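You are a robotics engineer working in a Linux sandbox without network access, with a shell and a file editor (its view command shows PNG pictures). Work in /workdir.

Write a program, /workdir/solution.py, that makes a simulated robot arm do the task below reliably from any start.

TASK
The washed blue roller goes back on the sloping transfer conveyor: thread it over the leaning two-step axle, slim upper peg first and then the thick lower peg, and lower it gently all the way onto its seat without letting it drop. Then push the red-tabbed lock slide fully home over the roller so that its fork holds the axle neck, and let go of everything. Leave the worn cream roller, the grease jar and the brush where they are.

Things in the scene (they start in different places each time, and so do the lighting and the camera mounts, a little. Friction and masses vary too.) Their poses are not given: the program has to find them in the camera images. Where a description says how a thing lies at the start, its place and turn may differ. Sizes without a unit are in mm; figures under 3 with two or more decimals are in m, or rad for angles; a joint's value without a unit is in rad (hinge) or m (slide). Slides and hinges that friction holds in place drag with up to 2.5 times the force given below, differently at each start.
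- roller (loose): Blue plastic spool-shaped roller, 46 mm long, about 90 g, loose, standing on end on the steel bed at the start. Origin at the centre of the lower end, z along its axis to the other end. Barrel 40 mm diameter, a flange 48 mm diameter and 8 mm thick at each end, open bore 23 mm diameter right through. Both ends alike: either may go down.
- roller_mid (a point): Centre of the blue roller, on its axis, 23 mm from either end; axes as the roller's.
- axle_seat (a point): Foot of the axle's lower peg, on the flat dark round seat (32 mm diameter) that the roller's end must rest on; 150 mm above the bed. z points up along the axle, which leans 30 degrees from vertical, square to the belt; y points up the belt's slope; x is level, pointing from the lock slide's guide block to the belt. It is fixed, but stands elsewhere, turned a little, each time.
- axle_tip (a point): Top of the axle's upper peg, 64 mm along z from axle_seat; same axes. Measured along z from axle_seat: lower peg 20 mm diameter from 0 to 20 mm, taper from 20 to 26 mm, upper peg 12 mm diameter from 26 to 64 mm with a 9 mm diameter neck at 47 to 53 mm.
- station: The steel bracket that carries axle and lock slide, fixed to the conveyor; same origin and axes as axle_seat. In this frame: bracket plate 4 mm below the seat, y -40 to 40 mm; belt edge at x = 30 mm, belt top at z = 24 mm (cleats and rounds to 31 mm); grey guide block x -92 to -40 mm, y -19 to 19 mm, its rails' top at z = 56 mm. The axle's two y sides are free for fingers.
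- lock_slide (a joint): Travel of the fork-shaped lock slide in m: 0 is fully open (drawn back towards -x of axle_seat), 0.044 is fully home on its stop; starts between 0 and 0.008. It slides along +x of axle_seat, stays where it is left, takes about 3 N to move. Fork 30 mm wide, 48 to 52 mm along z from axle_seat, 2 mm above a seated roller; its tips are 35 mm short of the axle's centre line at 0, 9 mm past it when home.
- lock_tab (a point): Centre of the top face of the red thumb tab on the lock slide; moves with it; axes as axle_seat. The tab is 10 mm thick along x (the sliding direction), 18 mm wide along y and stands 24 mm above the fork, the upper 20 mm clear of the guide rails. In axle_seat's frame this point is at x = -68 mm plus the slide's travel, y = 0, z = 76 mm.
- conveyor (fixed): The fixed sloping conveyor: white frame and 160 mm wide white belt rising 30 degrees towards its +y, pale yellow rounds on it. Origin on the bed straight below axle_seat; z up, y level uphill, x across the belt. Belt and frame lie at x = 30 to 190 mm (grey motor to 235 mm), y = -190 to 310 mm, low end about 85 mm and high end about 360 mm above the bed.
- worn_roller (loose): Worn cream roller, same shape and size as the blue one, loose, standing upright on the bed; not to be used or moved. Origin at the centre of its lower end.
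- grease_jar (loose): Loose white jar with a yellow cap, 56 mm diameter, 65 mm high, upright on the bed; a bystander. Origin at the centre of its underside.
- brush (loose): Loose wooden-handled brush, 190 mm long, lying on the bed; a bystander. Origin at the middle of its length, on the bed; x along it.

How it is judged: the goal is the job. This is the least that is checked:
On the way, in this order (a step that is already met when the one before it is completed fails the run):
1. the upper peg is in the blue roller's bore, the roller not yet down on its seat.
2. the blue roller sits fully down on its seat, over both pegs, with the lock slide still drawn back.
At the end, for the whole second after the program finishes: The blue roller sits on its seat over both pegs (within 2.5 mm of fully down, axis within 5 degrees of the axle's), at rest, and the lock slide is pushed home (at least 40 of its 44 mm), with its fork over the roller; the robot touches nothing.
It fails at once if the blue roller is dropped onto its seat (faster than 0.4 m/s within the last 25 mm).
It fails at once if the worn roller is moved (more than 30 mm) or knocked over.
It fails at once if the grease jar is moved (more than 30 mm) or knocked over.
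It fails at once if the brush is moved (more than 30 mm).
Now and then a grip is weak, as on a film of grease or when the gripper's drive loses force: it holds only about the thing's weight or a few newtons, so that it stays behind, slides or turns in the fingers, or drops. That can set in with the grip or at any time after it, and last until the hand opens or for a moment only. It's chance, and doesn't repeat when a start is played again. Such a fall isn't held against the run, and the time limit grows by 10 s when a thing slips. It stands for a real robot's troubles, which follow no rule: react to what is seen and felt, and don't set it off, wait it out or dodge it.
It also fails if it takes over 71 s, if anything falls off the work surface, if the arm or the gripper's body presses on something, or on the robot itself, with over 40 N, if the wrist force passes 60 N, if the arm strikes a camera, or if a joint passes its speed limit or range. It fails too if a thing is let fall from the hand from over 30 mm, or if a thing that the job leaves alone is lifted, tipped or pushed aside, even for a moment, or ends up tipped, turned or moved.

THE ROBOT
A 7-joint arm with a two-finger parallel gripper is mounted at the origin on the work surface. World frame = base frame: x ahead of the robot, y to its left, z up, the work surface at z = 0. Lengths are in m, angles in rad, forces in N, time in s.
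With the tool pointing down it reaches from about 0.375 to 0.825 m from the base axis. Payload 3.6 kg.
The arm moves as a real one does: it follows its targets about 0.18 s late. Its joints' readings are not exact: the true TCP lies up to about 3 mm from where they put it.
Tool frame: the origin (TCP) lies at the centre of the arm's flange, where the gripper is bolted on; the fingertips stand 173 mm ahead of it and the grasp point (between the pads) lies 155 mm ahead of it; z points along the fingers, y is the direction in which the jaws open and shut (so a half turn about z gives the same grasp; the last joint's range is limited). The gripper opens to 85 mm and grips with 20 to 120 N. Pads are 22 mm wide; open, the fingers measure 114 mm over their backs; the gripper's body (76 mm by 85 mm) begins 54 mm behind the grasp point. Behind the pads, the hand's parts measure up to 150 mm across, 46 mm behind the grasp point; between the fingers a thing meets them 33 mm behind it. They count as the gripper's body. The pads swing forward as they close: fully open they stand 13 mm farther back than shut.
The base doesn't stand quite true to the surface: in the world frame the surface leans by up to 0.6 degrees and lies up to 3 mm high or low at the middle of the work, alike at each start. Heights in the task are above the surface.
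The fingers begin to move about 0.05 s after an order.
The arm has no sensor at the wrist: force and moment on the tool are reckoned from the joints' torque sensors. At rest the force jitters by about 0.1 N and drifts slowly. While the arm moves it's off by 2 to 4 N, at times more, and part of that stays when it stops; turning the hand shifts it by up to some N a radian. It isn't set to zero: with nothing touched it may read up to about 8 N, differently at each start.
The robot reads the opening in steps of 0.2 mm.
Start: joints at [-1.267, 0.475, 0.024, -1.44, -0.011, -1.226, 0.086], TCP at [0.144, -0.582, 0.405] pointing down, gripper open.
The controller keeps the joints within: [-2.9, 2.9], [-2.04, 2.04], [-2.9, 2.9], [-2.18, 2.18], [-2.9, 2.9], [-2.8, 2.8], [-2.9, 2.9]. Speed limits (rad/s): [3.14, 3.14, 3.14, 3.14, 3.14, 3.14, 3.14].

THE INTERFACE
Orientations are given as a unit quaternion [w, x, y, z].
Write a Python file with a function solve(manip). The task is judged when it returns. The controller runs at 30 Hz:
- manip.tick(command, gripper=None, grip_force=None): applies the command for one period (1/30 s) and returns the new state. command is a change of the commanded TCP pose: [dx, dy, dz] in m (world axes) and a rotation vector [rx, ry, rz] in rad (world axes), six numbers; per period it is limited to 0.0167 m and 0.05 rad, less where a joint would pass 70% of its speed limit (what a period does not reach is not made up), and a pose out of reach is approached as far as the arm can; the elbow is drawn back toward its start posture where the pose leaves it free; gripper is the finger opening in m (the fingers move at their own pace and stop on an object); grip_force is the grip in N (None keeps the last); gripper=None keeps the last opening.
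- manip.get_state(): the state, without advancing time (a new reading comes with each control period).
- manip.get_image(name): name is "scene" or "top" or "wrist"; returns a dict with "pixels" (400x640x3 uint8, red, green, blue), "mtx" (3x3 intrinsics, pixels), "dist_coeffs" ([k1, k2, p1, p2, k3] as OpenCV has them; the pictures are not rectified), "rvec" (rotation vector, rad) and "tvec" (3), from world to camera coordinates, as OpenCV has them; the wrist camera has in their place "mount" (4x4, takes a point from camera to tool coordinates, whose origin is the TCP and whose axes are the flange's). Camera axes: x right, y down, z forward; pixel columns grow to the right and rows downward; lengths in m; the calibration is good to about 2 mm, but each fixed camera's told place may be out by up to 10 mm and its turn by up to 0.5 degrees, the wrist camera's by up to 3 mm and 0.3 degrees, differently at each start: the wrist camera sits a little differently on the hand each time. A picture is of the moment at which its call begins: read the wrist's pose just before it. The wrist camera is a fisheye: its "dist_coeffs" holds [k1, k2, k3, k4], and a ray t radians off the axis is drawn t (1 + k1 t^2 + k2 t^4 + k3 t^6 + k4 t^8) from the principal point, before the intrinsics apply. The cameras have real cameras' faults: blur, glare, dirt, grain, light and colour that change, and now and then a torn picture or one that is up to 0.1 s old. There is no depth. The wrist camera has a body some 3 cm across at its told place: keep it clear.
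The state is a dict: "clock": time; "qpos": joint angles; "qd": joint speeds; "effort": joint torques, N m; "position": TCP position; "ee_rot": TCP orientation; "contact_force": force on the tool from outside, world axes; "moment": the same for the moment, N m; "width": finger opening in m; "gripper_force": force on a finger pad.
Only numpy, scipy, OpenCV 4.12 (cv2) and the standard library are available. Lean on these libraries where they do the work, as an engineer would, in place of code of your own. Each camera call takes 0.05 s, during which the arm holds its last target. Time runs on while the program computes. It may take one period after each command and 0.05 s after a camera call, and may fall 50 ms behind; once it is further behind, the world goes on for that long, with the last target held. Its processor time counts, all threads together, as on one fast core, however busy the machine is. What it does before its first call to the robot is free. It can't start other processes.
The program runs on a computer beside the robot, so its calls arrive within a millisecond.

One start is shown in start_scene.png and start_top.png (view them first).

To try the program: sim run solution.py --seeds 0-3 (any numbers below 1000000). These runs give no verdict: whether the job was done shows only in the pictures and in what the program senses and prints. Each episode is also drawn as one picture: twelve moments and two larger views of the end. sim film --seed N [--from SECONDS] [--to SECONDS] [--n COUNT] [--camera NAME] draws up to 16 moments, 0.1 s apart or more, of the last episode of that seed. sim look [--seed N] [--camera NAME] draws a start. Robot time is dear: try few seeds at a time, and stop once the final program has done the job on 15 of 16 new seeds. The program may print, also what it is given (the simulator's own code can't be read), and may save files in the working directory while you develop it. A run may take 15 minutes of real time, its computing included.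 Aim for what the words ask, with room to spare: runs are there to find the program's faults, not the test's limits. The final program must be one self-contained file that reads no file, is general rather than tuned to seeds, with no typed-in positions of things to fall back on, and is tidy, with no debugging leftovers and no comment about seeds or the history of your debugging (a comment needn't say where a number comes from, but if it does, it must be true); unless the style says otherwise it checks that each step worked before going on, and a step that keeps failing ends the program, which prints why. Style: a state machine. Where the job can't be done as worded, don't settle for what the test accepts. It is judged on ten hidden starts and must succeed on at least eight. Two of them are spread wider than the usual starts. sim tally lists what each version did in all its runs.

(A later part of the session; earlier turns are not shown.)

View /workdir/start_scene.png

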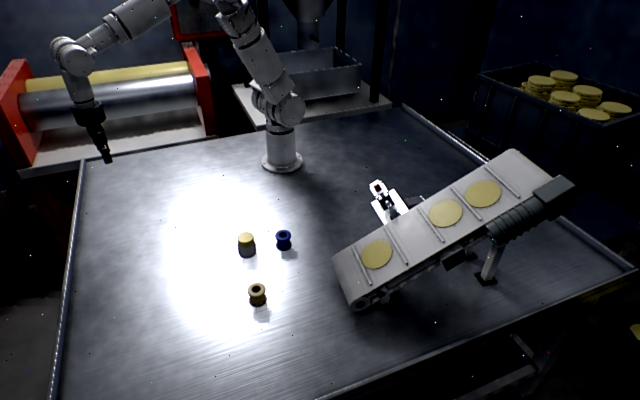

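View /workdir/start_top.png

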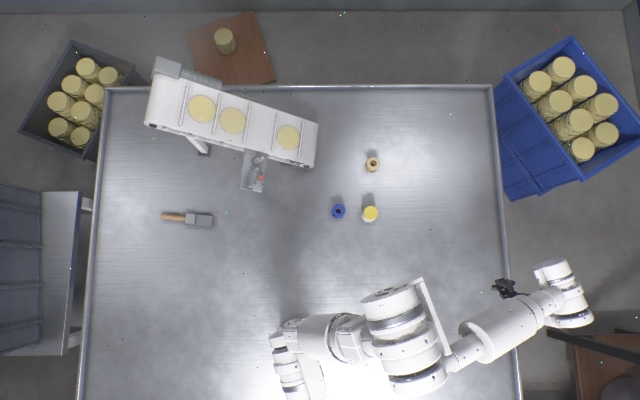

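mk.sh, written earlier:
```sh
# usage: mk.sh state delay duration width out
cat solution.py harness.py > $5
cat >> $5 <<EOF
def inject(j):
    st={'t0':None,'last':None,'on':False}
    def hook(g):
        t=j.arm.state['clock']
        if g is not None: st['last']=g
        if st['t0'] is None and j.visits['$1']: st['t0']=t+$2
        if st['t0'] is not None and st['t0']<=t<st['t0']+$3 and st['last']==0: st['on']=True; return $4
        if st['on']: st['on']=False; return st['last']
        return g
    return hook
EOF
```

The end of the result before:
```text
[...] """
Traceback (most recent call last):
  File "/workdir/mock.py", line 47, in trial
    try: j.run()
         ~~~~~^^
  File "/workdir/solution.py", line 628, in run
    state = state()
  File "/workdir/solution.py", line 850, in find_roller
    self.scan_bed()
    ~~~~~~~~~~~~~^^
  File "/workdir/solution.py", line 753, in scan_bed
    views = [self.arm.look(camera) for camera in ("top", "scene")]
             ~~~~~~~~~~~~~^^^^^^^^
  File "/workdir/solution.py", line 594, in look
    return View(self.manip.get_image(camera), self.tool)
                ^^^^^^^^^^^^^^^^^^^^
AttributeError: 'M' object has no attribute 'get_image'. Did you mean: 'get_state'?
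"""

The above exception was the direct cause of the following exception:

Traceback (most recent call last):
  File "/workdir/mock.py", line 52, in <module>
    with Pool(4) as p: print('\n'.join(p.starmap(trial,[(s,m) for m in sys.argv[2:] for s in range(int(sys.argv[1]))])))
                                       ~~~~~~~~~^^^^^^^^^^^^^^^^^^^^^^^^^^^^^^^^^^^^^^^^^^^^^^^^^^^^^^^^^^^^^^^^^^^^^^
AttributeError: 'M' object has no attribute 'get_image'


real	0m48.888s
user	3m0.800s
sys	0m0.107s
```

```bash
cd /workdir && cat mock.py && sed -n 1,420p solution.py
```

```bash
cd /workdir && sed -n 420,800p solution.py
```

```bash
cd /workdir && sed -n 800,1200p solution.py; cat harness.py mk.sh
```

```text
"""kinematic-only check of the planner (no simulator)"""
import sys,io,contextlib,pickle,time
from solution import *
import solution
from kin import fk
_,sg,g,_=pickle.load(open('d/kin.pk','rb')); Q0=np.array([-1.267,.475,.024,-1.44,-.011,-1.226,.086]); LIM=np.array([2.9,2.04,2.9,2.18,2.9,2.8,2.9])
class M:
    def __init__(s):
        s.q=Q0.copy(); p,r,_,_=fk(s.q,g,sg); s.p,s.r=p[0],r[0]; s.t=0; s.w=.085; s.qm=abs(s.q); s.sat=0; s.b6=9; s.minc=1; s.j=None; s.att=None
    def get_state(s): return dict(clock=s.t,position=s.p.copy(),ee_rot=Rotation.from_matrix(s.r).as_quat(scalar_first=True),contact_force=np.zeros(3),width=s.w,gripper_force=60)
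    def tick(s,c,w=None,f=None):
        s.t+=DT; P=s.p+c[:3]; Rr=turn(c[3:])@s.r; q=s.q.copy()
        if abs(c).max()>1e-9:
          for it in range(2):
            p,r,ax,ps=fk(q,g,sg); J=np.array([np.r_[np.cross(a[0],p[0]-o[0]),a[0]] for a,o in zip(ax,ps)]).T
            e=np.r_[P-p[0],Rotation.from_matrix(Rr@r[0].T).as_rotvec()]; Ji=J.T@np.linalg.inv(J@J.T+1e-4*np.eye(6))
            q=np.clip(q+Ji@e+(np.eye(7)-Ji@J)@(np.eye(7)[2]*(Q0-q))*.02,-LIM,LIM)
          k=abs(q-s.q).max()/(.7*3.14*DT); s.q=s.q+(q-s.q)/max(k,1); p,r,_,_=fk(s.q,g,sg); s.p,s.r=p[0],r[0]
          s.sat+=np.linalg.norm(s.p-P); s.qm=np.maximum(s.qm,abs(s.q)); s.b6=min(s.b6,abs(s.q[5]))
          s.minc=min(s.minc,s.j.clearance(Frame(s.p,s.r))) if s.j.visits['pick']+s.j.visits['inspect_roller'] else 1
        T=Frame(s.p,s.r)
        if w==0 and s.w>.05: s.w=.046; s.att=Roller(T.local(s.ro.centre),s.ro.axis@T.rot)
        if w and s.att: s.att=None; s.ro=Roller(np.r_[s.ro.centre[:2],.023],s.ro.axis)
        if w: s.w=w
        if s.att: s.ro=Roller(T.world(s.att.centre),T.rot@s.att.axis)
        return s.get_state()
def trial(seed,mode):
    r=np.random.default_rng(seed); m=M(); j=Job(m); m.j=j
    x=np.array([r.uniform(.47,.68),r.uniform(-.03,.1) if mode=='under' else r.uniform(0,.25),.15,r.uniform(-.27,.23)]); lv=Frame(np.r_[x[:2],0],turn(x[3]*UP))
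    while 1:
        c=lv.world([r.uniform(-.14,.02),r.uniform(-.15,.04),.023]) if mode=='under' else np.array([r.uniform(.35,.68),r.uniform(-.42,0),.023])
        l=lv.local(c)
        if np.hypot(*c[:2])>.38 and (mode=='under' or l[0]<0 or l[1]<-.235): break
    by=[]
    while len(by)<2:
        b=np.array([r.uniform(.4,.66),r.uniform(-.36,-.08)]); lb=lv.local(np.r_[b,0])
        if all(np.linalg.norm(b-np.array(o[:2]))>.07 for o in by+[c]) and (lb[0]<0 or lb[1]<-.235): by.append([*b,.032,.068])
    by+=[[.41,y,.03,.035] for y in np.linspace(.26,.52,11)]
    m.ro=Roller(c,UP if mode!='lying' else turn(r.uniform(0,7)*UP)[:,0]); j.station_pose=j.spotted=x; j.bystanders=np.array(by); j.places=[c]
    def see(gu,pl):
        ro=m.ro; return ro if ro.axis@m.r[:,2]<0 else Roller(ro.centre,-ro.axis)
    j.see_roller=see
    def survey(): j.travel(j.over_station(STATION_VIEW),width=OPEN_WIDTH); return j.inspect_roller
    def thread(): return None
    j.survey,j.thread=survey,thread; out='ok'
    with contextlib.redirect_stdout(io.StringIO()) as o:
        try: j.run()
        except Failure as e: out=str(e)+' @'+o.getvalue().split()[-1]+(' room %.0f'%(1e3*j.room(j.plan_grasp(m.ro))) if 'room' in str(e) else '')
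    return f"{mode} {seed} l={(l[:2]*1e3).round()} r={np.hypot(*c[:2]):.2f} t={m.t:.0f} picks={j.visits['pick']} q={m.qm[[3,4,6]].round(1)} b6={m.b6:.2f} sat={m.sat*1e3:.0f} clr={m.minc*1e3:.0f} {out}"
if __name__=='__main__':
    from multiprocessing import Pool
    with Pool(4) as p: print('\n'.join(p.starmap(trial,[(s,m) for m in sys.argv[2:] for s in range(int(sys.argv[1]))])))
"""Put the blue roller on the conveyor's axle and push the lock slide home.

The fixed cameras give rough places; the wrist camera gives exact ones, by fitting the known
shapes to edges in its pictures. Roller and axle are measured with that one camera, so most of
its mounting error cancels. The job itself is the state machine in class Job.

Lengths are in m. The station frame is that of axle_seat.
"""
from collections import Counter, deque, namedtuple
from functools import cached_property
from itertools import product

import cv2
import numpy as np
from scipy import ndimage, optimize
from scipy.spatial.transform import Rotation

DT = 1 / 30
MM = 1e-3
UP = np.array([0.0, 0.0, 1.0])
DOWN = np.diag([1.0, -1.0, -1.0])       # tool orientation that points along a frame's -z

LEAN = np.radians(30)
SEAT_HEIGHT = 0.150
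ROLLER_HALF = 0.023
ROLLER_RADIUS = 0.024
FLANGE_MID = 0.019                      # roller's centre to the middle of a flange
TAB_BACK = -0.073                       # station x of the tab's rear face, slide drawn back
SLIDE_TRAVEL = 0.044

FINGERTIP = 0.173
PAD_HALF = 0.011
HOLD_DEPTH = 0.168                      # tool z of a held roller's centre; leaves room for the axle tip
OPEN_WIDTH = 0.068
GRIP_FORCE = 60.0
COLLISION_FORCE = 35.0

HOVER = 0.082                           # roller's lower end above the seat: clear of axle and tab
ON_UPPER_PEG = 0.034                    # the same, threaded on but short of the taper
SEATED = 0.004                          # the same, as measured when it is down
STATION_VIEW = (-0.025, 0.010, 0.265)   # TCP in the station frame for a close look

# Spheres (x, y, z, radius) round the hand in the tool frame: fingers, body, wrist, camera.
HAND = MM * np.array(
    [(0, s * y, z, r) for s in (-1, 1) for y, z, r in ((42, 160, 13), (48, 140, 17), (55, 115, 22))]
    + [(0, 0, 65, 48), (0, 0, 20, 48), (0, 0, -40, 60), (0, 0, -110, 60), (77, 20, 30, 25)])
# Boxes (low corner, high corner) in the station frame: belt, motor side, plate, the ribs under it,
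# guide block with tab, axle.
FIXTURES = MM * np.array([
    [(30, -225, -30), (195, 380, 31)], [(190, 0, -60), (240, 380, 50)], [(-100, -40, -11), (30, 40, -4)],
    [(-76, -36, -33), (30, 36, -4)], [(-105, -19, -4), (-27, 19, 76)], [(-10, -10, 0), (10, 10, 64)]])
# The conveyor's legs as upright cylinders (x, y, radius, height) in its level frame.
LEGS = MM * np.array([(x, y, 27, height) for x in (68, 168) for y, height in ((-82, 80), (238, 260))])


class Failure(Exception):
    """The job cannot go on."""


# ---------------------------------------------------------------- geometry

Roller = namedtuple("Roller", "centre axis")


class Frame(namedtuple("Frame", "origin rot")):
    def world(self, points):
        return self.origin + np.asarray(points) @ self.rot.T

    def local(self, points):
        return (np.asarray(points) - self.origin) @ self.rot


def turn(rotvec):
    return Rotation.from_rotvec(rotvec).as_matrix()


def unit(v):
    return v / np.linalg.norm(v)


def angle(a, b):
    """Angle between two unit vectors, in degrees."""
    return np.degrees(np.arccos(np.clip(a @ b, -1, 1)))


def swing(a, b):
    """The smallest rotation that takes direction a to direction b."""
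    return Rotation.align_vectors([b], [a])[0].as_matrix()


def agree(roller, other, distance, degrees):
    """Whether the roller was seen, and within that distance and angle of the other; its ends are alike."""
    return (roller is not None and np.linalg.norm(roller.centre - other.centre) < distance
            and abs(roller.axis @ other.axis) > np.cos(np.radians(degrees)))


def bearing(point):
    return np.arctan2(point[1], point[0])


def station_frame(x):
    """The station frame for x = (seat x, y, z, yaw)."""
    return Frame(np.array(x[:3]), turn(x[3] * UP) @ turn([LEAN, 0, 0]))


def posture(pose):
    """From a rough model of the arm: the wrist's three angles, and the forearm's end's distance from the shoulder."""
    wrist = pose.world(-0.144 * UP)
    forearm = turn(bearing(wrist) * UP) @ turn([0, 2.4, 0])
    roll, bend, twist = Rotation.from_matrix(forearm.T @ pose.rot @ turn(np.pi * UP)).as_euler("ZYZ")
    forearm_end = wrist + 0.056 * (forearm @ turn(roll * UP))[:, 1]
    return abs(roll), bend, abs(twist), np.linalg.norm(forearm_end - 0.248 * UP)


def reachable(pose):
    roll, bend, twist, reach = posture(pose)
    return 0.375 < reach < 0.88 and (bend < 0.4 or (roll < 2.4 and twist < 2.75))


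def arm_strain(pose):
    """A cost that rises near the elbow's and the wrist's limits."""
    roll, bend, twist, reach = posture(pose)
    excess = np.array([twist - 2.1, roll - 1.6, 3 * (0.5 - bend), 30 * (0.435 - reach), 30 * (reach - 0.85)])
    return 0.004 * twist + 0.05 * excess.clip(0).sum()


def grip_pose(roller, rot):
    """The tool pose with that orientation whose pads close on the flange the roller's axis points to."""
    depth = HOLD_DEPTH - FLANGE_MID if angle(roller.axis, -rot[:, 2]) < 10 else FINGERTIP - 0.015
    return Frame(roller.centre + FLANGE_MID * roller.axis - depth * rot[:, 2], rot)


def backed_off(pose, distance):
    return Frame(pose.world(-distance * UP), pose.rot)


def path(start, goal, arch=0.0):
    """The pose at a share of the way from start to goal: straight, or bent by the arch vector at its middle."""
    spin = Rotation.from_matrix(goal.rot @ start.rot.T).as_rotvec()
    return lambda s: Frame(start.origin + s * (goal.origin - start.origin) + 4 * s * (1 - s) * arch,
                           turn(s * spin) @ start.rot)


def circle(centre, radius, count, span=360):
    """Points and tangents on an arc about z, centred on +x; given in mm and degrees."""
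    a = np.radians(span * ((np.arange(count) + 0.5) / count - 0.5))
    cos, sin = np.cos(a), np.sin(a)
    return MM * (centre + radius * np.c_[cos, sin, 0 * a]), np.c_[-sin, cos, 0 * a]


def line(start, end, count):
    """Points and tangents on a straight edge; given in mm."""
    return MM * np.linspace(start, end, count), np.tile(unit(np.subtract(end, start)), (count, 1))


def join(parts):
    return [np.concatenate(column) for column in zip(*parts)]


# ---------------------------------------------------------------- pictures

class View:
    """A picture together with its camera's pose in the world."""

    def __init__(self, image, tool):
        self.pixels = image["pixels"]
        self.matrix = np.array(image["mtx"], float)
        self.distortion = np.array(image["dist_coeffs"], float)
        self.tool = tool
        if "mount" in image:
            mount = np.array(image["mount"])
            self.lens = cv2.fisheye
            self.camera = Frame(tool.world(mount[:3, 3]), tool.rot @ mount[:3, :3])
        else:
            rot = turn(np.ravel(image["rvec"])).T
            self.lens = cv2
            self.camera = Frame(-rot @ np.ravel(image["tvec"]), rot)

    def project(self, points):
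        local = self.camera.local(points).reshape(-1, 1, 3)
        zero = np.zeros(3)
        return self.lens.projectPoints(local, zero, zero, self.matrix, self.distortion)[0].reshape(-1, 2)

    def rays(self, pixels):
        pixels = np.asarray(pixels, float).reshape(-1, 1, 2)
        flat = self.lens.undistortPoints(pixels, self.matrix, self.distortion).reshape(-1, 2)
        return np.c_[flat, np.ones(len(flat))] @ self.camera.rot.T

    def on_plane(self, pixels, point, normal=UP):
        rays = self.rays(pixels)
        return self.camera.origin + rays * ((point - self.camera.origin) @ normal / (rays @ normal))[:, None]

    @cached_property
    def rgb(self):
        """Smoothed colour planes, white balance and exposure evened out on the mostly grey scene."""
        colours = self.pixels[::8, ::8].reshape(-1, 3) + 1.0
        bright = colours[colours[:, 1] >= np.median(colours[:, 1])]
        gain = np.median(bright[:, 1:2] / bright, axis=0) * 150 / np.median(bright[:, 1])
        return cv2.split(cv2.GaussianBlur(self.pixels * gain.astype(np.float32), (0, 0), 0.8))

    @cached_property
    def grey(self):
        return np.log(sum(self.rgb) / 3 + 10)

    @cached_property
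    def blue(self):
        r, g, b = self.rgb
        return (b - (r + g) / 2) / (b + 60)

    @cached_property
    def red(self):
        r, g, b = self.rgb
        return cv2.medianBlur((r - g - np.maximum(g - b, 0)) / (r + 30), 3)

    @cached_property
    def yellow(self):
        r, g, b = self.rgb
        return (np.minimum(r, g) - b) / (g + 20)


def sample(image, pixels):
    return ndimage.map_coordinates(image, [pixels[..., 1], pixels[..., 0]], order=1, mode="nearest")


def colour_cast(image):
    """The slowly varying background of a colour plane."""
    return cv2.resize(ndimage.median_filter(image[::8, ::8], 9), image.shape[::-1])


def blobs(mask, min_area):
    """The pixels (column, row) of each patch in the mask, largest patch first."""
    count, labels, stats, _ = cv2.connectedComponentsWithStats(mask.astype(np.uint8))
    area = stats[:, cv2.CC_STAT_AREA]
    return [np.argwhere(labels == i)[:, ::-1].astype(float)
            for i in sorted(range(1, count), key=lambda i: -area[i]) if area[i] >= min_area]


def edge_normals(view, frame, points, tangents):
    """Model edge points in the picture, and their normals (outward for a circle seen from +z)."""
    pixels = view.project(frame.world(points))
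    along = view.project(frame.world(points + 1e-4 * tangents)) - pixels
    along /= np.linalg.norm(along, axis=1, keepdims=True)
    return pixels, np.c_[-along[:, 1], along[:, 0]]


def find_edges(image, pixels, normals, polarity, reach):
    """The strongest step within reach along each normal: rising (+1), falling (-1) or either (0)."""
    steps = np.arange(-reach - 1, reach + 1.25, 0.5)
    scan = pixels[:, None] + normals[:, None] * steps[:, None]
    aside = (normals[:, ::-1] * [1, -1])[:, None]
    slope = np.gradient(sum(sample(image, scan + k * aside) for k in (-1, 0, 1)) / 3, axis=1)
    slope = slope * polarity if polarity else abs(slope)
    nearness = 1 - 0.4 * (steps / steps[-1]) ** 2
    best = np.argmax((slope * nearness)[:, 1:-1], axis=1) + 1
    before, peak, after = (slope[np.arange(len(best)), best + k] for k in (-1, 0, 1))
    vertex = np.clip(0.5 * (before - after) / np.minimum(before - 2 * peak + after, -1e-9), -1, 1)
    inside = (pixels > 3).all(1) & (pixels < np.array(image.shape[::-1]) - 4).all(1)
    return pixels + normals * (steps[best] + 0.5 * vertex)[:, None], inside & (peak > 0.008)


def fit_edges(view, frame_of, edges_of, x, reaches):
    """Refine x (a position, then angles) so that the model's edges lie on the picture's.

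    Returns x and the share of the edge points that match to about a pixel.
    """
    scale = [MM] * 3 + [0.015] * (len(x) - 3)
    for reach in reaches:
        frame, matches = frame_of(x), []
        for image, (points, tangents), polarity in edges_of(frame):
            pixels, normals = edge_normals(view, frame, points, tangents)
            matches.append((points, normals, *find_edges(image, pixels, normals, polarity, reach)))
        points, normals, found, valid = join(matches)
        fit = optimize.least_squares(
            lambda x: ((view.project(frame_of(x).world(points)) - found) * normals).sum(1) * valid,
            x, loss="cauchy", f_scale=reach / 4, x_scale=scale, ftol=1e-3, max_nfev=15)
        x = fit.x
    return x, np.mean(valid & (abs(fit.fun) < 1.2))


# ---------------------------------------------------------------- the station in pictures

# Edges (points and tangents, polarity) in the station frame: the dark seat, the four dark screw
# heads on the guide rails, the belt's edge, and the plate's sides inside their bevels.
STATION_EDGES = [
    (circle((0, 0, -1), 15.7, 30, span=200), 1),
    (join([circle((x, y, 58), 2.5, 10) for x in (-48, -84) for y in (-15.5, 15.5)]), 1),
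    (line((30, -110, 24), (30, 110, 24), 30), 0),
    (join([line((-70, y, -4), (20, y, -4), 10) for y in (-39, 39)]), 0)]
# Points along the middle of the belt, level with the yellow rounds.
BELT_MIDDLE = np.array(list(product(np.linspace(0.07, 0.15, 7), np.linspace(-0.15, 0.27, 36), [0.028])))


def on_bed(point):
    """Whether the point is over the part of the bed in front of the robot."""
    return 0.1 < point[0] < 0.9 and abs(point[1]) < 0.68


def spot_station(view):
    """Rough (x, y, z, yaw) from a fixed camera: a red tab with yellow rounds where its belt should be."""
    tab = np.array([-0.064, 0, 0.066])
    tab_height = station_frame([0, 0, SEAT_HEIGHT, 0]).world(tab)[2]
    yellow = np.clip(view.yellow, 0, 0.2)
    best, best_score = None, 0.002
    for pixels in blobs(view.red > 0.07, 8):
        place = view.on_plane(pixels.mean(0), tab_height * UP)[0]
        if len(pixels) > 250 or not on_bed(place):
            continue
        redness = min(sample(view.red, pixels).max(), 0.4)
        for yaw in np.radians(np.arange(-75, 76, 1.5)):
            x = np.r_[station_frame([*place, yaw]).world(-tab), yaw]
            score = redness * sample(yellow, view.project(station_frame(x).world(BELT_MIDDLE))).mean()
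            if score > best_score:
                best, best_score = x, score
    return best


def search_station(view, x):
    """The best match for the station's edges on a grid of level shifts and turns round x."""
    gradient = np.dstack(np.gradient(cv2.GaussianBlur(view.grey, (0, 0), 1.0))[::-1])
    last_pixel = np.array(view.grey.shape[::-1]) - 1
    shifts = np.array(list(product(np.arange(-33, 34, 1.5), repeat=2)))
    results = []
    for yaw in x[3] + np.radians(np.arange(-6, 7, 1.5)):
        frame, score = station_frame([*x[:3], yaw]), 0
        for (points, tangents), polarity in STATION_EDGES:
            pixels, normals = edge_normals(view, frame, points, tangents)
            per_mm = [view.project(frame.world(points) + step) - pixels for step in MM * np.eye(3)[:2]]
            at = np.clip(np.rint(pixels + np.tensordot(shifts, per_mm, 1)), 0, last_pixel).astype(int)
            slope = (gradient[at[..., 1], at[..., 0]] * normals).sum(2)
            score = score + np.clip(slope * polarity if polarity else abs(slope), -0.04, 0.04).sum(1)
        results.append((score.max(), np.r_[x[:2] + MM * shifts[score.argmax()], x[2], yaw]))
    return max(results, key=lambda result: result[0])[1]


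def fit_station(view, x):
    """Exact (x, y, z, yaw) from a wrist picture, or None if the model does not match."""
    edges = [(view.grey, shape, polarity) for shape, polarity in STATION_EDGES]
    x, share = fit_edges(view, station_frame, lambda frame: edges, x, (5, 3, 2, 2))
    return x if share > 0.6 else None


def slide_travel(view, station):
    """The lock slide's travel, from the red tab's rear top edge in a wrist picture; None if unseen."""
    travels = MM * np.arange(-8, 56, 0.25)
    points = list(product(TAB_BACK + travels, np.linspace(-0.005, 0.005, 7), [0.0757]))
    redness = sample(view.red, view.project(station.world(points))).reshape(len(travels), -1).mean(1)
    rise = ndimage.gaussian_filter1d(redness, 3, order=1, mode="nearest")
    return travels[rise.argmax()] if rise.max() > 0.005 else None


# ---------------------------------------------------------------- loose things in pictures

RIMS = join([circle((0, 0, z), 23.7, 48) for z in (22.5, -22.5)])
# The roller as three cylinders (two flanges and the barrel), each given by points on its end circles.
SPOOL = np.array([[circle((0, 0, z), radius, 16)[0] for z in ends]
                  for radius, ends in ((24, (15, 23)), (24, (-15, -23)), (20, (-15, 15)))]).reshape(-1, 3)
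# Turns that spread the z axis evenly over a half sphere, about 12 degrees apart.
TILTS = [turn(2.4 * i * UP) @ turn([np.arccos((i + 0.5) / 150), 0, 0]) for i in range(150)]
# Boxes in the station frame that can hide parts of the roller: the belt and the upper peg.
SCREENS = MM * np.array([[(29, -220, -20), (190, 370, 25)], [(-7, -7, 0), (7, 7, 65)]])


def spot_rollers(view, level):
    """Rough places of roller-sized patches in a fixed camera's picture above that blueness, bluest first."""
    blue = view.blue - colour_cast(view.blue)
    for pixels in sorted(blobs(blue > level, 40), key=lambda pixels: -sample(blue, pixels).max()):
        place = view.on_plane(pixels.mean(0), ROLLER_HALF * UP)[0]
        size = np.sqrt(len(pixels)) * view.camera.local(place)[2] / view.matrix[0, 0]
        if on_bed(place) and 0.025 < size < 0.08 and sample(blue, pixels).max() > 1.5 * level:
            yield place


def spot_bystanders(view, station):
    """Upright cylinders (x, y, radius, height) round the jar, the worn roller and the brush."""
    rounds = np.percentile(sample(view.yellow, view.project(station.world(BELT_MIDDLE))), 85)
    cylinders = []
    for pixels in blobs(view.yellow - colour_cast(view.yellow) > np.clip(0.35 * rounds, 0.03, 0.08), 30):
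        on_belt = station.local(view.on_plane(pixels.mean(0), station.world(0.028 * UP), station.rot[:, 2]))[0]
        points = view.on_plane(pixels, 0.045 * UP)
        middle = points.mean(0)
        if not on_bed(middle) or (0.03 < on_belt[0] < 0.19 and -0.22 < on_belt[1] < 0.36):
            continue
        variances, axes = np.linalg.eigh(np.cov(points[:, :2].T))
        narrow, long = np.sqrt(abs(variances))
        if narrow < 0.009 and long > 0.018:     # the brush's handle; its head may be at either end
            cylinders += [(*(middle[:2] + s * axes[:, 1]), 0.03, 0.035) for s in np.linspace(-0.13, 0.13, 11)]
        elif long < 0.035:
            cylinders.append((*middle[:2], 0.032, 0.068))
    return np.reshape(cylinders, (-1, 4))


def in_sight(view, station, points):
    """Which of the points are hidden neither by the belt nor by the upper peg."""
    points = station.local(points)
    rays = station.local(view.camera.origin) - points
    trace = (points + np.linspace(0.01, 0.35, 30)[:, None, None] * rays)[:, :, None]
    return ~((trace > SCREENS[:, 0]) & (trace < SCREENS[:, 1])).all(3).any((0, 2))


def fit_roller(view, station, guess):
    """Fit the roller's outline and bore, starting from a near guess. Returns (Roller, share matched)."""
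    blue, brightness = 3 * view.blue, np.log(view.rgb[2] + 15)
    rot = swing(UP, guess.axis)

    def edges_of(frame):
        def visible(points, tangents):
            keep = in_sight(view, station, frame.world(points))
            return (points[keep], tangents[keep]) if keep.any() else (points, tangents)

        camera = frame.local(view.camera.origin)
        points, tangents = RIMS
        hull = cv2.convexHull(view.project(frame.world(points)).astype(np.float32), returnPoints=False)[:, 0]
        facing = np.sign(camera[2] - points[hull, 2])[:, None]
        edges = [(blue, visible(points[hull], facing * tangents[hull]), -1)]
        end, end_on = np.sign(camera[2]), abs(unit(camera)[2])
        if end_on > 0.45:       # the bore's mouth shows
            points, tangents = circle((0, 0, 23 * end), 11.9, 32)
            edges.append((brightness, visible(points, end * tangents), 1))
        if end_on < 0.6:        # the barrel's sides show
            for side in (1, -1):
```

```text
            for side in (1, -1):
                x, y, _ = 20 * side * unit(np.cross(UP, camera))
                ends = sorted([-12 * end, 4 * end], reverse=side < 0)
                edges.append((blue, visible(*line((x, y, ends[0]), (x, y, ends[1]), 12)), -1))
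        return edges

    def frame_of(x):
        return Frame(x[:3], rot @ turn([x[3], x[4], 0]))

    x, share = fit_edges(view, frame_of, edges_of, np.r_[guess.centre, 0, 0], (10, 6, 3, 2))
    return Roller(x[:3], frame_of(x).rot[:, 2]), share


def roller_guesses(view, expected):
    """Starting poses for the fit. A loose colour test keeps washed-out parts; a strict one sheds reflections."""
    yield expected
    for level in (0.09, max(0.12, 0.6 * np.percentile(view.blue, 99.5))):
        yield from silhouette_matches(view, expected, level)


def silhouette_matches(view, expected, level):
    """The few poses whose silhouettes best cover the main patch above that blueness."""
    mask = cv2.morphologyEx((view.blue > level).astype(np.uint8), cv2.MORPH_OPEN, np.ones((7, 7)))
    patches = blobs(ndimage.binary_fill_holes(mask), 1200)
    if not patches:
        return
    patch = max(patches, key=lambda pixels: (sample(view.blue, pixels).clip(0) ** 2).sum())
    middle, corner = patch.mean(0), patch.min(0) - 30
    seen = np.zeros((np.ptp(patch, axis=0)[::-1] + 60).astype(int), np.uint8)
    seen[tuple((patch - corner).astype(int).T[::-1])] = 1

    def place(pixel, distance):
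        return view.camera.origin + distance * unit(view.rays(pixel)[0])

    def silhouette(centre, rot):
        canvas = np.zeros_like(seen)
        for part in (view.project(Frame(centre, rot).world(SPOOL)) - corner).reshape(3, -1, 2):
            cv2.fillConvexPoly(canvas, cv2.convexHull(np.rint(part).astype(np.int32)), 1)
        return canvas

    distance = view.matrix[0, 0] * 0.05 / np.sqrt(len(patch))
    first = place(middle, distance)

    def match(rot):
        moments = cv2.moments(silhouette(first, rot), True)
        drawn = corner + np.array([moments["m10"], moments["m01"]]) / moments["m00"]
        centre = place(2 * middle - drawn, distance * np.sqrt(moments["m00"] / len(patch)))
        return np.count_nonzero(silhouette(centre, rot) != seen), Roller(centre, rot[:, 2])

    yield match(swing(UP, expected.axis))[1]
    tried = []
    for _, roller in sorted(map(match, TILTS), key=lambda result: result[0]):
        if len(tried) < 4 and all(abs(roller.axis @ axis) < 0.95 for axis in tried):
            tried.append(roller.axis)
            yield roller


def measure_roller(view, station, expected, plausible):
    """The roller in a wrist picture, its axis pointing to the hand's side; None if no plausible pose matches."""
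    best, best_share = None, 0.5
    for guess in roller_guesses(view, expected):
        roller, share = fit_roller(view, station, guess)
        if roller.axis @ view.tool.rot[:, 2] > 0:
            roller = Roller(roller.centre, -roller.axis)
        if share > best_share and plausible(roller):
            best, best_share = roller, share
        if best_share > 0.68:
            break
    return best


# ---------------------------------------------------------------- the arm

class Arm:
    """Smooth and guarded motions. `target` mirrors the controller's commanded pose."""

    def __init__(self, manip):
        self.manip = manip
        self.state = manip.get_state()
        self.target = self.tool
        self.forces = deque([self.state["contact_force"]], maxlen=6)

    @property
    def tool(self):
        rot = Rotation.from_quat(self.state["ee_rot"], scalar_first=True).as_matrix()
        return Frame(np.array(self.state["position"]), rot)

    @property
    def holding(self):
        return 0.034 < self.state["width"] < 0.060

    def step(self, pose, width=None):
        spin = Rotation.from_matrix(pose.rot @ self.target.rot.T).as_rotvec()
        self.state = self.manip.tick(np.r_[pose.origin - self.target.origin, spin], width, GRIP_FORCE)
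        self.target = pose
        self.forces.append(self.state["contact_force"])

    def wait(self, seconds, width=None):
        for _ in range(round(seconds / DT)):
            self.step(self.target, width)

    def settle(self, ticks=5, timeout=0.7):
        """Wait until the arm has kept still for that many ticks; returns whether it did."""
        recent = deque(maxlen=ticks)
        for _ in range(round(timeout / DT)):
            self.step(self.target)
            recent.append(self.state["position"])
            if len(recent) == ticks and np.ptp(recent, axis=0).max() < 0.4 * MM:
                return True
        return False

    def synchronise(self):
        """Come fully to rest in free space, and take the pose reached for the commanded one."""
        if self.settle(ticks=10, timeout=2.0):
            self.target = self.tool

    def grip(self, width):
        """Order a finger opening and wait until the fingers have stopped."""
        self.wait(0.2, width)
        for _ in range(15):
            before = self.state["width"]
            self.wait(0.1)
            if abs(self.state["width"] - before) < 0.3 * MM:
                return

    def move(self, goal, speed=0.2, arch=0.0, width=None):
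        """A minimum-jerk move with the given peak speed; it backs off if the hand runs into something."""
        pose_at = path(self.target, goal, arch)
        trail = deque([self.tool], maxlen=8)
        length = np.linalg.norm(goal.origin - self.target.origin) + 2 * np.linalg.norm(arch)
        rotation = Rotation.from_matrix(goal.rot @ self.target.rot.T).magnitude()
        seconds = max(1.875 * length / speed, 1.875 * rotation / 1.25, min(0.3 + 15 * length, 0.9))
        for t in np.linspace(0, 1, int(seconds / DT) + 2)[1:]:
            self.step(pose_at(t ** 3 * (10 - 15 * t + 6 * t * t)), width)
            trail.append(self.tool)
            if np.linalg.norm(self.forces[-1]) > COLLISION_FORCE:
                for _ in range(15):
                    self.step(path(self.target, trail[0])(0.25))
                raise Failure("the hand ran into something")

    def shift(self, offset, **options):
        self.move(Frame(self.target.origin + offset, self.target.rot), **options)

    def go(self, goal, **options):
        """Move to the goal, come to rest, and make sure of having arrived."""
        self.move(goal, **options)
        self.settle()
        for _ in range(2):
            if not 0.008 < np.linalg.norm(self.tool.origin - goal.origin) < 0.08:
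                break
            self.synchronise()
            self.move(goal, speed=0.1)
            self.settle()
        if np.linalg.norm(self.tool.origin - goal.origin) > 0.01:
            raise Failure(f"the arm cannot reach {goal.origin.round(3)}")

    def probe(self, direction, distance, speed, force_limit, slow_zone=0.0):
        """Advance until the way is blocked (True), or the distance is covered or the load is lost (False)."""
        start, bias, loaded = self.target, np.mean(self.forces, axis=0), self.holding
        done = pace = 0.0
        while done < distance and (self.holding or not loaded):
            wanted = 0.008 if distance - done < slow_zone else speed
            pace += np.clip(wanted - pace, -0.08 * DT, 0.08 * DT)
            done = min(done + pace * DT, distance)
            self.step(Frame(start.origin + done * direction, start.rot))
            force = np.mean(list(self.forces)[-3:], axis=0) - bias
            if -force @ direction > force_limit or np.linalg.norm(force) > 22:
                reached = (self.tool.origin - start.origin) @ direction
                self.step(Frame(start.origin + reached * direction, start.rot))
                return True
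        return False

    def look(self, camera="wrist"):
        self.state = self.manip.get_state()
        return View(self.manip.get_image(camera), self.tool)


# ---------------------------------------------------------------- the job

class Job:
    """The state machine. Each state does one step, checks it, and returns the next state."""

    MAX_VISITS = {"survey": 3, "measure_station": 3, "find_roller": 3, "inspect_roller": 7, "pick": 5,
                  "lower": 8, "push_slide": 3}

    def __init__(self, manip):
        self.arm = Arm(manip)
        self.park = self.arm.tool       # leaves the bed open to the fixed cameras
        self.station_pose = None        # (x, y, z, yaw)
        self.spotted = None             # the same, as the fixed camera placed it
        self.bystanders = np.empty((0, 4))
        self.places = []                # where the fixed cameras suggest looking for the roller
        self.roller = None              # its pose when it was last seen free
        self.held = None                # its pose in the tool frame while it is in the hand
        self.rest_height = None         # of its centre when it is on the bed
        self.lost = False               # whether it has been searched for since it was last seen
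        self.misses = 0                 # times the bore has missed the peg
        self.visits = Counter()
        self.trouble = "no cause recorded"

    def run(self):
        state = self.survey
        while state:
            name = state.__name__
            self.visits[name] += 1
            if self.visits[name] > self.MAX_VISITS.get(name, 4):
                raise Failure(f"step '{name}' keeps failing: {self.trouble}")
            print(f"{self.arm.state['clock']:5.1f} s  {name}")
            state = state()

    def recover(self, trouble, state):
        self.trouble = trouble
        print(f"         {trouble}")
        return state

    # -- helpers

    @property
    def station(self):
        return station_frame(self.station_pose)

    @property
    def under_bracket(self):
        """The place on the bed that neither fixed camera can see."""
        return np.r_[self.station_pose[:2], ROLLER_HALF]

    def over_station(self, point):
        """The tool at a point of the station frame, along the axle, its jaws on the axle's free sides."""
        return Frame(self.station.world(point), self.station.rot @ DOWN)

    def on_axle(self, roller):
        x, y, z = self.station.local(roller.centre)
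        return np.hypot(x, y) < 0.012 and z > 0.01 and angle(roller.axis, self.station.rot[:, 2]) < 25

    def at_rest_on_bed(self, roller):
        height = ROLLER_HALF if self.rest_height is None else self.rest_height
        return abs(roller.centre[2] - height) < 0.018 and not 0.2 < abs(roller.axis[2]) < 0.965

    def clearance(self, pose):
        """The least gap between the hand, with its load, and the conveyor or a bystander."""
        spheres = HAND if self.held is None else np.vstack([HAND, [*self.held.centre, 0.033]])
        centres, radii = pose.world(spheres[:, :3])[:, None], spheres[:, 3:]
        station = self.station
        local = station.local(centres)
        to_boxes = np.linalg.norm(local - np.clip(local, FIXTURES[:, 0], FIXTURES[:, 1]), axis=2)
        across = station.rot[:2, 0]
        legs = station.origin[:2] + LEGS[:, :2] @ [across, [-across[1], across[0]]]
        cylinders = np.vstack([self.bystanders, np.c_[legs, LEGS[:, 2:]]])
        beside = np.linalg.norm(centres[..., :2] - cylinders[:, :2], axis=2) - cylinders[:, 2]
        to_cylinders = np.hypot(beside.clip(0), (centres[..., 2] - cylinders[:, 3]).clip(0))
        return (np.hstack([to_boxes, to_cylinders]) - radii).min()

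    def room(self, pose):
        """The least clearance at the pose and on the last stretch of a straight approach to it."""
        return min(self.clearance(backed_off(pose, distance)) for distance in (0, 0.025, 0.05, 0.08))

    def roomiest(self, poses):
        """The pose that best combines room round the hand, an easy posture and little turning."""
        def merit(pose):
            room = self.room(pose)
            turning = Rotation.from_matrix(pose.rot @ self.arm.target.rot.T).magnitude()
            return min(room, 0.025) - 0.1 * (room < 0.003) - arm_strain(backed_off(pose, 0.05)) - 0.003 * turning

        return max(poses, key=merit)

    def upright_grasp(self, centre):
        yaws = bearing(centre) + np.radians(np.arange(-90, 91, 15))
        return self.roomiest([grip_pose(Roller(centre, UP), turn(yaw * UP) @ DOWN) for yaw in yaws])

    def plan_grasp(self, roller):
        """Where to grip a roller on the bed: from above if it stands and there is room, else leaning."""
        if abs(roller.axis[2]) < 0.7:
            level = unit(roller.axis * [1, 1, 0])
            return self.roomiest([
                grip_pose(Roller(roller.centre, axis),
                          turn(bearing(axis) * UP) @ turn([0, lean, 0]) @ DOWN @ turn(flip * UP))
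                for axis, (lean, flip) in product((level, -level), np.radians([(45, 0), (45, 180), (33, 180)]))])
        pose = self.upright_grasp(roller.centre)
        if self.room(pose) > 0.008:
            return pose
        leans, yaws = np.radians((-58, -48, -36, -22, 22, 36, 48, 58)), np.radians(np.arange(0, 360, 10))
        return self.roomiest([pose] + [
            grip_pose(Roller(roller.centre, UP), turn(yaw * UP) @ turn([0, lean, 0]) @ DOWN)
            for lean, yaw in product(leans, yaws)])

    def plan_set_down(self, centre, rot):
        """The tool pose, turned about the vertical from rot, that puts the roller on the nearest free spot."""
        slant = abs(rot @ self.held.axis)[2]
        height = self.rest_height + ROLLER_HALF * (slant - 1) + ROLLER_RADIUS * np.sqrt(max(1 - slant ** 2, 0))
        rots = [turn(yaw * UP) @ rot for yaw in np.radians(np.arange(0, 360, 15))]
        for radius in np.arange(0, 0.3, 0.04):
            for around in np.radians(np.arange(270, -90, -30 if radius else -360)):
                spot = np.r_[centre[:2] + radius * np.array([np.cos(around), np.sin(around)]), height]
                if 0.42 < np.hypot(*spot[:2]) < 0.72 and self.room(self.upright_grasp(spot)) > 0.02:
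                    pose = self.roomiest([Frame(spot - r @ self.held.centre, r) for r in rots])
                    if self.room(pose) > 0.01 and arm_strain(pose) < 0.025:
                        return pose
        raise Failure("there is no free spot to put the roller down")

    def free_arch(self, start, goal, margin):
        """The slightest arch, upward or away from the belt too, that keeps the margin; None if there is none."""
        needed = min(margin, self.clearance(start) - 0.003, self.clearance(goal) - 0.003)
        for height, aside in product(np.arange(0, 0.2, 0.03), (0, 0.4, 1)):
            arch = height * unit(UP - aside * self.station.rot[:, 0])
            poses = map(path(start, goal, arch), np.linspace(0, 1, 30)[1:-1])
            if all(self.clearance(pose) > needed and reachable(pose) for pose in poses):
                return arch
        return None

    def route(self, goal):
        """A free way to the goal as a list of (pose, arch), direct or through one more pose; or None."""
        start, away = self.arm.target, -self.station.rot[:, 0]
        vias = [backed_off(start, 0.06), backed_off(goal, 0.07), Frame(goal.origin + 0.1 * UP, goal.rot),
                *(Frame(end.origin + 0.06 * away + 0.15 * UP, end.rot) for end in (goal, start))]
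        vias = [via for via in vias if self.clearance(via) > 0.01 and arm_strain(via) < 0.03]
        ahead = turn(bearing(self.station_pose) * UP)
        hub = Frame(ahead @ [0.48, 0, 0.48], ahead @ DOWN)      # an easy posture, high in front of the station
        ways = [[goal]] + [[via, goal] for via in vias + [hub]]
        for margin, stops in product((0.02, 0.006), ways):
            arches = [self.free_arch(a, b, margin) for a, b in zip([start] + stops, stops)]
            if all(arch is not None for arch in arches):
                return list(zip(stops, arches))
        return None

    def travel(self, goal, speed=0.4, width=None):
        route = self.route(goal)
        if route is None:
            raise Failure(f"there is no free path to {goal.origin.round(3)}")
        for stop, arch in route:
            self.arm.go(stop, speed=speed, arch=arch, width=width)

    def scan_bed(self):
        """Note the bystanders and the likely places of the roller, as the fixed cameras show them."""
        views = [self.arm.look(camera) for camera in ("top", "scene")]
        self.places = []
        for view, level in zip(views + views[:1], (0.14, 0.14, 0.055)):
            self.places += [place for place in spot_rollers(view, level)
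                            if all(np.linalg.norm(place - other) > 0.06 for other in self.places)]
        self.places = self.places[:2]
        found = spot_bystanders(views[0], self.station)
        if len(found) < 2:
            found = np.vstack([found, spot_bystanders(views[1], self.station)])
        found[:, :2] += (self.station_pose - self.spotted)[:2]
        new = [c for c in found if (np.linalg.norm(self.bystanders[:, :2] - c[:2], axis=1) > 0.02).all()]
        self.bystanders = np.vstack([self.bystanders, *new])

    def see_roller(self, guess, plausible):
        """The roller as two wrist pictures agree on it, or None."""
        seen = []
        for _ in range(4):
            roller = measure_roller(self.arm.look(), self.station, seen[-1] if seen else guess, plausible)
            if roller is None:
                continue
            for other in seen:
                if agree(roller, other, 0.002, 3.5):
                    axis = roller.axis + np.sign(other.axis @ roller.axis) * other.axis
                    return Roller((other.centre + roller.centre) / 2, unit(axis))
            seen.append(roller)
        return None

    def see_held(self):
        """Measure the roller's pose in the hand anew; returns whether it was seen."""
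        tool = self.arm.tool

        def between_pads(roller):
            return (np.linalg.norm(tool.local(roller.centre) - HOLD_DEPTH * UP) < 0.04
                    and abs(roller.axis @ tool.rot[:, 1]) < 0.35)

        roller = self.see_roller(Roller(tool.world(self.held.centre), tool.rot @ self.held.axis), between_pads)
        if roller is not None:
            tool = self.arm.tool
            self.held = Roller(tool.local(roller.centre), roller.axis @ tool.rot)
        return roller is not None

    def take_hold(self):
        """Close the fingers on the roller; returns whether they hold it."""
        self.arm.grip(0.0)
        tool = self.arm.tool
        self.held = Roller(tool.local(self.roller.centre), self.roller.axis @ tool.rot)
        return self.arm.holding
```

```text

    def let_go(self):
        self.arm.grip(OPEN_WIDTH)
        self.held = None

    def threading_pose(self, height):
        """The tool pose that puts the held roller in line with the axle, its end that far above the seat."""
        rot = self.station.rot @ DOWN
        if angle(self.held.axis, -UP) > 3:
            rot = rot @ swing(self.held.axis, -UP)
        return Frame(self.station.world((height + ROLLER_HALF) * UP) - rot @ self.held.centre, rot)

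    def withdraw(self):
        """Open the hand at the station and draw it back along the axle."""
        self.let_go()
        x, y, z = self.station.local(self.arm.target.origin)
        self.arm.move(Frame(self.station.world((x, y, max(z, 0.25))), self.arm.target.rot), speed=0.1)
        self.arm.go(self.over_station(np.array(STATION_VIEW) + [0.01, 0, 0.01]))

    # -- states

    def survey(self):
        """Find the station, the roller and the bystanders roughly."""
        for camera in ("top", "scene"):
            self.station_pose = self.spotted = spot_station(self.arm.look(camera))
            if self.spotted is not None:
                self.scan_bed()
                return self.measure_station
        return self.recover("the fixed cameras do not show the lock slide's red tab", self.survey)

    def measure_station(self):
        """Fix the axle's pose from a far and a near wrist view, which must agree."""
        aside = (0.0, 0.025, -0.025)[self.visits["measure_station"] - 1]     # a new view for each try
        self.travel(self.over_station((-0.02, aside, 0.32)), speed=0.45, width=OPEN_WIDTH)
        view = self.arm.look()
        far = fit_station(view, search_station(view, self.station_pose))
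        if far is None:
            return self.recover("the station is not recognised in the wrist picture", self.measure_station)
        self.bystanders[:, :2] += (far - self.station_pose)[:2]     # the fixed camera misplaces all alike
        self.station_pose = far
        self.arm.move(self.over_station(STATION_VIEW))
        self.arm.synchronise()
        near = [x for x in (fit_station(self.arm.look(), far) for _ in range(3)) if x is not None]
        if len(near) < 2 or np.linalg.norm(np.median(near, axis=0)[:3] - far[:3]) > 0.004:
            return self.recover("the views of the station disagree", self.measure_station)
        self.station_pose = np.median(near, axis=0)
        return self.inspect_roller

    def find_roller(self):
        """Look for a lost roller with the fixed cameras, moving the arm aside if it may hide it."""
        self.scan_bed()
        if not self.places or self.lost:
            self.travel(self.park, speed=0.45)
            self.scan_bed()
        if self.lost:
            self.places = self.places[:1] + [self.under_bracket]
        self.lost = True
        return self.inspect_roller

    def inspect_roller(self):
        """Measure the roller with the wrist camera at the likeliest place, and choose how to grip it."""
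        expected = Roller(self.places.pop(0) if self.places else self.under_bracket, UP)
        search_on = self.inspect_roller if self.places else self.find_roller
        grasp = self.plan_grasp(expected)
        views = sorted((backed_off(grasp, distance) for distance in (0.1, 0.08, 0.15, 0.2)),
                       key=lambda view: round(arm_strain(view) - min(self.clearance(view), 0.02), 3))
        view = next((view for view in views if self.clearance(view) > 0.005 and self.route(view)), None)
        if view is None:
            return self.recover("there is no room to look at the roller", search_on)
        self.travel(view, width=OPEN_WIDTH)
        self.roller = self.see_roller(expected, self.at_rest_on_bed)
        if self.roller is None:
            return self.recover("the roller is not seen resting on the bed", search_on)
        self.places, self.lost = [self.roller.centre], False
        if self.rest_height is None:
            self.rest_height = self.roller.centre[2]
        distance = np.linalg.norm(self.bystanders[:, :2] - self.roller.centre[:2], axis=1)
        self.bystanders = self.bystanders[distance > 0.035]     # nothing else can be where the roller is
        return self.pick

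    def pick(self):
        """Look again from close by, then grip the roller by a flange."""
        pose = self.plan_grasp(self.roller)
        if self.room(pose) < -0.002:
            raise Failure("there is no room for the hand at the roller")
        self.travel(backed_off(pose, 0.055))
        roller = self.see_roller(self.roller, self.at_rest_on_bed)
        if not agree(roller, self.roller, 0.02, 15):
            return self.recover("the roller is not in front of the hand", self.inspect_roller)
        rot, axis = pose.rot, UP
        if abs(roller.axis[2]) < 0.7:
            axis = unit(roller.axis * [1, 1, 0])
            rot = swing(unit(-rot[:, 2] * [1, 1, 0]), axis) @ rot
        self.roller, self.rest_height = Roller(roller.centre, axis), roller.centre[2]
        pose = grip_pose(self.roller, rot)
        straight = angle(axis, -rot[:, 2]) < 10
        if straight and self.room(pose) > 0.015:
            self.arm.go(pose, speed=0.1)
        else:
            self.arm.move(backed_off(pose, 0.045))
            self.arm.wait(0.2)
            if self.arm.probe(rot[:, 2], 0.045, 0.04, 9.0):
                return self.recover("the hand met something on its way to the roller", self.start_over)
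            self.arm.wait(0.3)
        if not self.take_hold():
            return self.recover("the fingers missed the roller", self.start_over)
        if straight:
            return self.lift
        back = unit(-rot[:, 2] * [1, 1, 0])
        ways_out = [out * back + up * UP for out, up in product((0.07, 0.04, 0), (0.05, 0.03, 0.015))]
        way = max(ways_out, key=lambda way: min(
            0.01, *(self.clearance(Frame(pose.origin + s * way, rot)) for s in (0.33, 0.67, 1))))
        self.arm.go(Frame(pose.origin + way, rot))
        return self.set_down

    def lift(self):
        """Lift the roller a little and check that it follows the hand, then lift it clear."""
        self.see_held()
        gripped = self.held
        self.arm.shift(0.012 * UP)
        self.arm.wait(0.3)
        if not self.arm.holding:
            return self.recover("the roller stayed behind", self.start_over)
        if not self.see_held() or np.linalg.norm(self.held.centre - gripped.centre) > 0.003:
            return self.recover("the roller slips in the fingers", self.set_down)
        if self.arm.state["gripper_force"] < GRIP_FORCE / 3:
            return self.recover("the grip is weak", self.set_down)
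        self.arm.shift(0.075 * UP, speed=0.25)
        return self.carry if self.arm.holding else self.recover("the roller fell", self.start_over)

    def carry(self):
        """Bring the roller over the axle's tip and check how it sits in the hand."""
        self.travel(self.threading_pose(HOVER))
        if not self.arm.holding:
            return self.recover("the roller fell on the way", self.leave_axle)
        if not self.see_held():
            return self.recover("the roller is not recognised in the hand", self.set_down)
        x, _, depth = self.held.centre
        if angle(self.held.axis, -UP) > 12 or abs(x) > 0.009 or not -0.01 < depth - HOLD_DEPTH < 0.02:
            return self.recover("the roller has shifted too far in the fingers", self.set_down)
        return self.thread

    def thread(self):
        """Pass the roller over the upper peg."""
        self.arm.move(self.threading_pose(HOVER - 0.006))
        self.arm.wait(0.2)
        blocked = self.arm.probe(-self.station.rot[:, 2], HOVER - 0.006 - ON_UPPER_PEG, 0.03, 8.0)
        if not self.arm.holding:
            return self.recover("the roller slid out of the fingers", self.leave_axle)
        if blocked:
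            self.arm.go(self.threading_pose(HOVER))
            self.misses += 1
            return self.recover("the roller met the peg instead of passing over it",
                                self.carry if self.misses < 2 else self.set_down)
        self.arm.synchronise()
        return self.lower

    def lower(self):
        """Lower the roller over the taper and the lower peg until it is felt and seen on its seat."""
        if not self.arm.holding:
            return self.recover("the roller slid out of the fingers", self.leave_axle)
        self.see_held()
        height = self.station.local(self.arm.tool.world(self.held.centre))[2] - ROLLER_HALF
        if height < SEATED:
            return self.leave_axle
        if self.held.centre[2] < HOLD_DEPTH - 0.016 and height < 0.028:
            return self.recover("the roller was pushed up between the fingers", self.leave_axle)
        self.trouble = f"the roller stops {height / MM:.0f} mm above its seat"
        self.arm.move(self.threading_pose(height + 0.001))
        self.arm.probe(-self.station.rot[:, 2], height + 0.006, 0.02, 8.0, slow_zone=0.011)
        self.arm.wait(0.3)
        return self.lower

    def leave_axle(self):
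        """Let go, draw back, and see where the roller is."""
        self.withdraw()
        roller = self.see_roller(Roller(self.station.world(ROLLER_HALF * UP), self.station.rot[:, 2]), self.on_axle)
        if roller is None:
            return self.recover("the roller is not on the axle", self.find_roller)
        self.roller = roller
        height = self.station.local(roller.centre)[2] - ROLLER_HALF
        if height > SEATED:
            return self.recover(f"the roller hangs {height / MM:.0f} mm above its seat", self.regrip_on_axle)
        return self.push_slide

    def regrip_on_axle(self):
        """Take hold again of a roller that hangs on the axle."""
        centre = self.station.local(self.roller.centre)
        self.arm.go(self.over_station(centre + (HOLD_DEPTH + 0.045) * UP))
        self.arm.go(self.over_station(centre + HOLD_DEPTH * UP), speed=0.08)
        return self.lower if self.take_hold() else self.recover("the fingers missed the roller", self.leave_axle)

    def set_down(self):
        """Put the held roller on the bed nearby, where it can be gripped from above; on end if possible."""
        if not self.arm.holding:
            return self.recover("the roller fell", self.start_over)
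        self.see_held()
        centre, lean = self.arm.tool.world(self.held.centre), angle(self.held.axis, -UP)
        gap = centre[2] - self.rest_height
        if lean > 8 or gap > 0.025:
            gap = 0.012
            pose = self.plan_set_down(centre, DOWN @ swing(self.held.axis, -UP) if lean < 62 else DOWN)
            self.travel(Frame(pose.origin + gap * UP, pose.rot))
        if self.arm.holding:
            self.arm.probe(-UP, gap + 0.007, 0.015, 6.0)
            self.arm.wait(0.2)
        self.places = [np.r_[self.arm.tool.world(self.held.centre)[:2], self.rest_height]]
        return self.start_over

    def start_over(self):
        """Open the hand, draw back, and look afresh at the roller, and at the axle if it was missed."""
        self.let_go()
        self.arm.move(backed_off(self.arm.target, 0.06))
        doubtful, self.misses = self.misses >= 2, 0
        return self.measure_station if doubtful else self.inspect_roller

    def push_slide(self):
        """Push the tab with the shut fingertips until the slide meets its stop."""
        start, level = TAB_BACK - PAD_HALF - 0.009, FINGERTIP + 0.063
        self.arm.move(self.over_station((start, 0, level + 0.03)), width=0.0)
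        self.arm.go(self.over_station((start, 0, level)), speed=0.1)
        along = self.station.rot[:, 0]
        self.arm.probe(along, 0.009 + SLIDE_TRAVEL + 0.009, 0.025, 13.0, slow_zone=0.013)
        self.arm.shift(-0.004 * along)
        self.arm.shift(0.035 * self.station.rot[:, 2])
        self.arm.settle()
        return self.check_slide

    def check_slide(self):
        """See that the slide is home."""
        travels = [t for t in (slide_travel(self.arm.look(), self.station) for _ in range(3)) if t is not None]
        if not travels:
            return self.recover("the red tab is not to be seen", self.push_slide)
        travel = np.median(travels)
        if travel < SLIDE_TRAVEL - 0.003:
            return self.recover(f"the slide stopped at {travel / MM:.0f} mm", self.push_slide)
        print(f"Done: the roller is on its seat and the slide is home ({travel / MM:.1f} mm).")
        return None


def solve(manip):
    try:
        Job(manip).run()
    except Failure as why:
        print(f"Stopped: {why}")

# ======== dev harness
import pickle, time
_solve=solve
class _M:
    def __init__(s,m): s.m=m; s.log=[]; s.ims=[]; s.hook=None
    def get_state(s): return s.m.get_state()
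    def tick(s,c,g=None,f=None):
        if s.hook: g=s.hook(g)
        st=s.m.tick(c,g,f); s.log.append(np.r_[st['clock'],st['position'],st['contact_force'],st['width'],st['gripper_force'],st['qpos'],st['ee_rot']]); return st
    def get_image(s,n):
        st=s.m.get_state(); im=s.m.get_image(n); s.ims.append((n,st,im)); return im
_fe=fit_edges; _shares=[]
def fit_edges(*a):
    r=_fe(*a); _shares.append(round(float(r[1]),2)); return r
def solve(manip):
    np.set_printoptions(precision=1,suppress=True,linewidth=200)
    m=_M(manip); j=Job(m); sr=j.see_roller
    def see(g,pl):
        r=sr(g,pl); t=j.arm.tool
        if r is not None: print('            tool',t.local(r.centre)*1e3,round(angle(r.axis,-t.rot[:,2]),1),'st',j.station.local(r.centre)*1e3,'w',round(j.arm.state['width']*1e3,1),round(j.arm.state['gripper_force']),_shares)
        else: print('            none',_shares)
        _shares.clear(); return r
    j.see_roller=see
    if 'inject' in globals(): m.hook=inject(j)
    try: j.run()
    except Failure as e: print('Stopped:',e)
    finally:
        key=int(abs(m.ims[0][2]['tvec'][0])*1e6); L=np.array(m.log)
        print('key',key,'station',j.station_pose[:3]*1e3,round(np.degrees(j.station_pose[3]),1),'by',len(j.bystanders),'q max',abs(L[:,9:16]).max(0),'q6',L[:,14].max().round(2))
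        pickle.dump(dict(log=L,ims=m.ims,x=j.station_pose,by=j.bystanders),open('d/r_%d.pkl'%key,'wb'))
# usage: mk.sh state delay duration width out
cat solution.py harness.py > $5
cat >> $5 <<EOF
def inject(j):
    st={'t0':None,'last':None,'on':False}
    def hook(g):
        t=j.arm.state['clock']
        if g is not None: st['last']=g
        if st['t0'] is None and j.visits['$1']: st['t0']=t+$2
        if st['t0'] is not None and st['t0']<=t<st['t0']+$3 and st['last']==0: st['on']=True; return $4
        if st['on']: st['on']=False; return st['last']
        return g
    return hook
EOF
```

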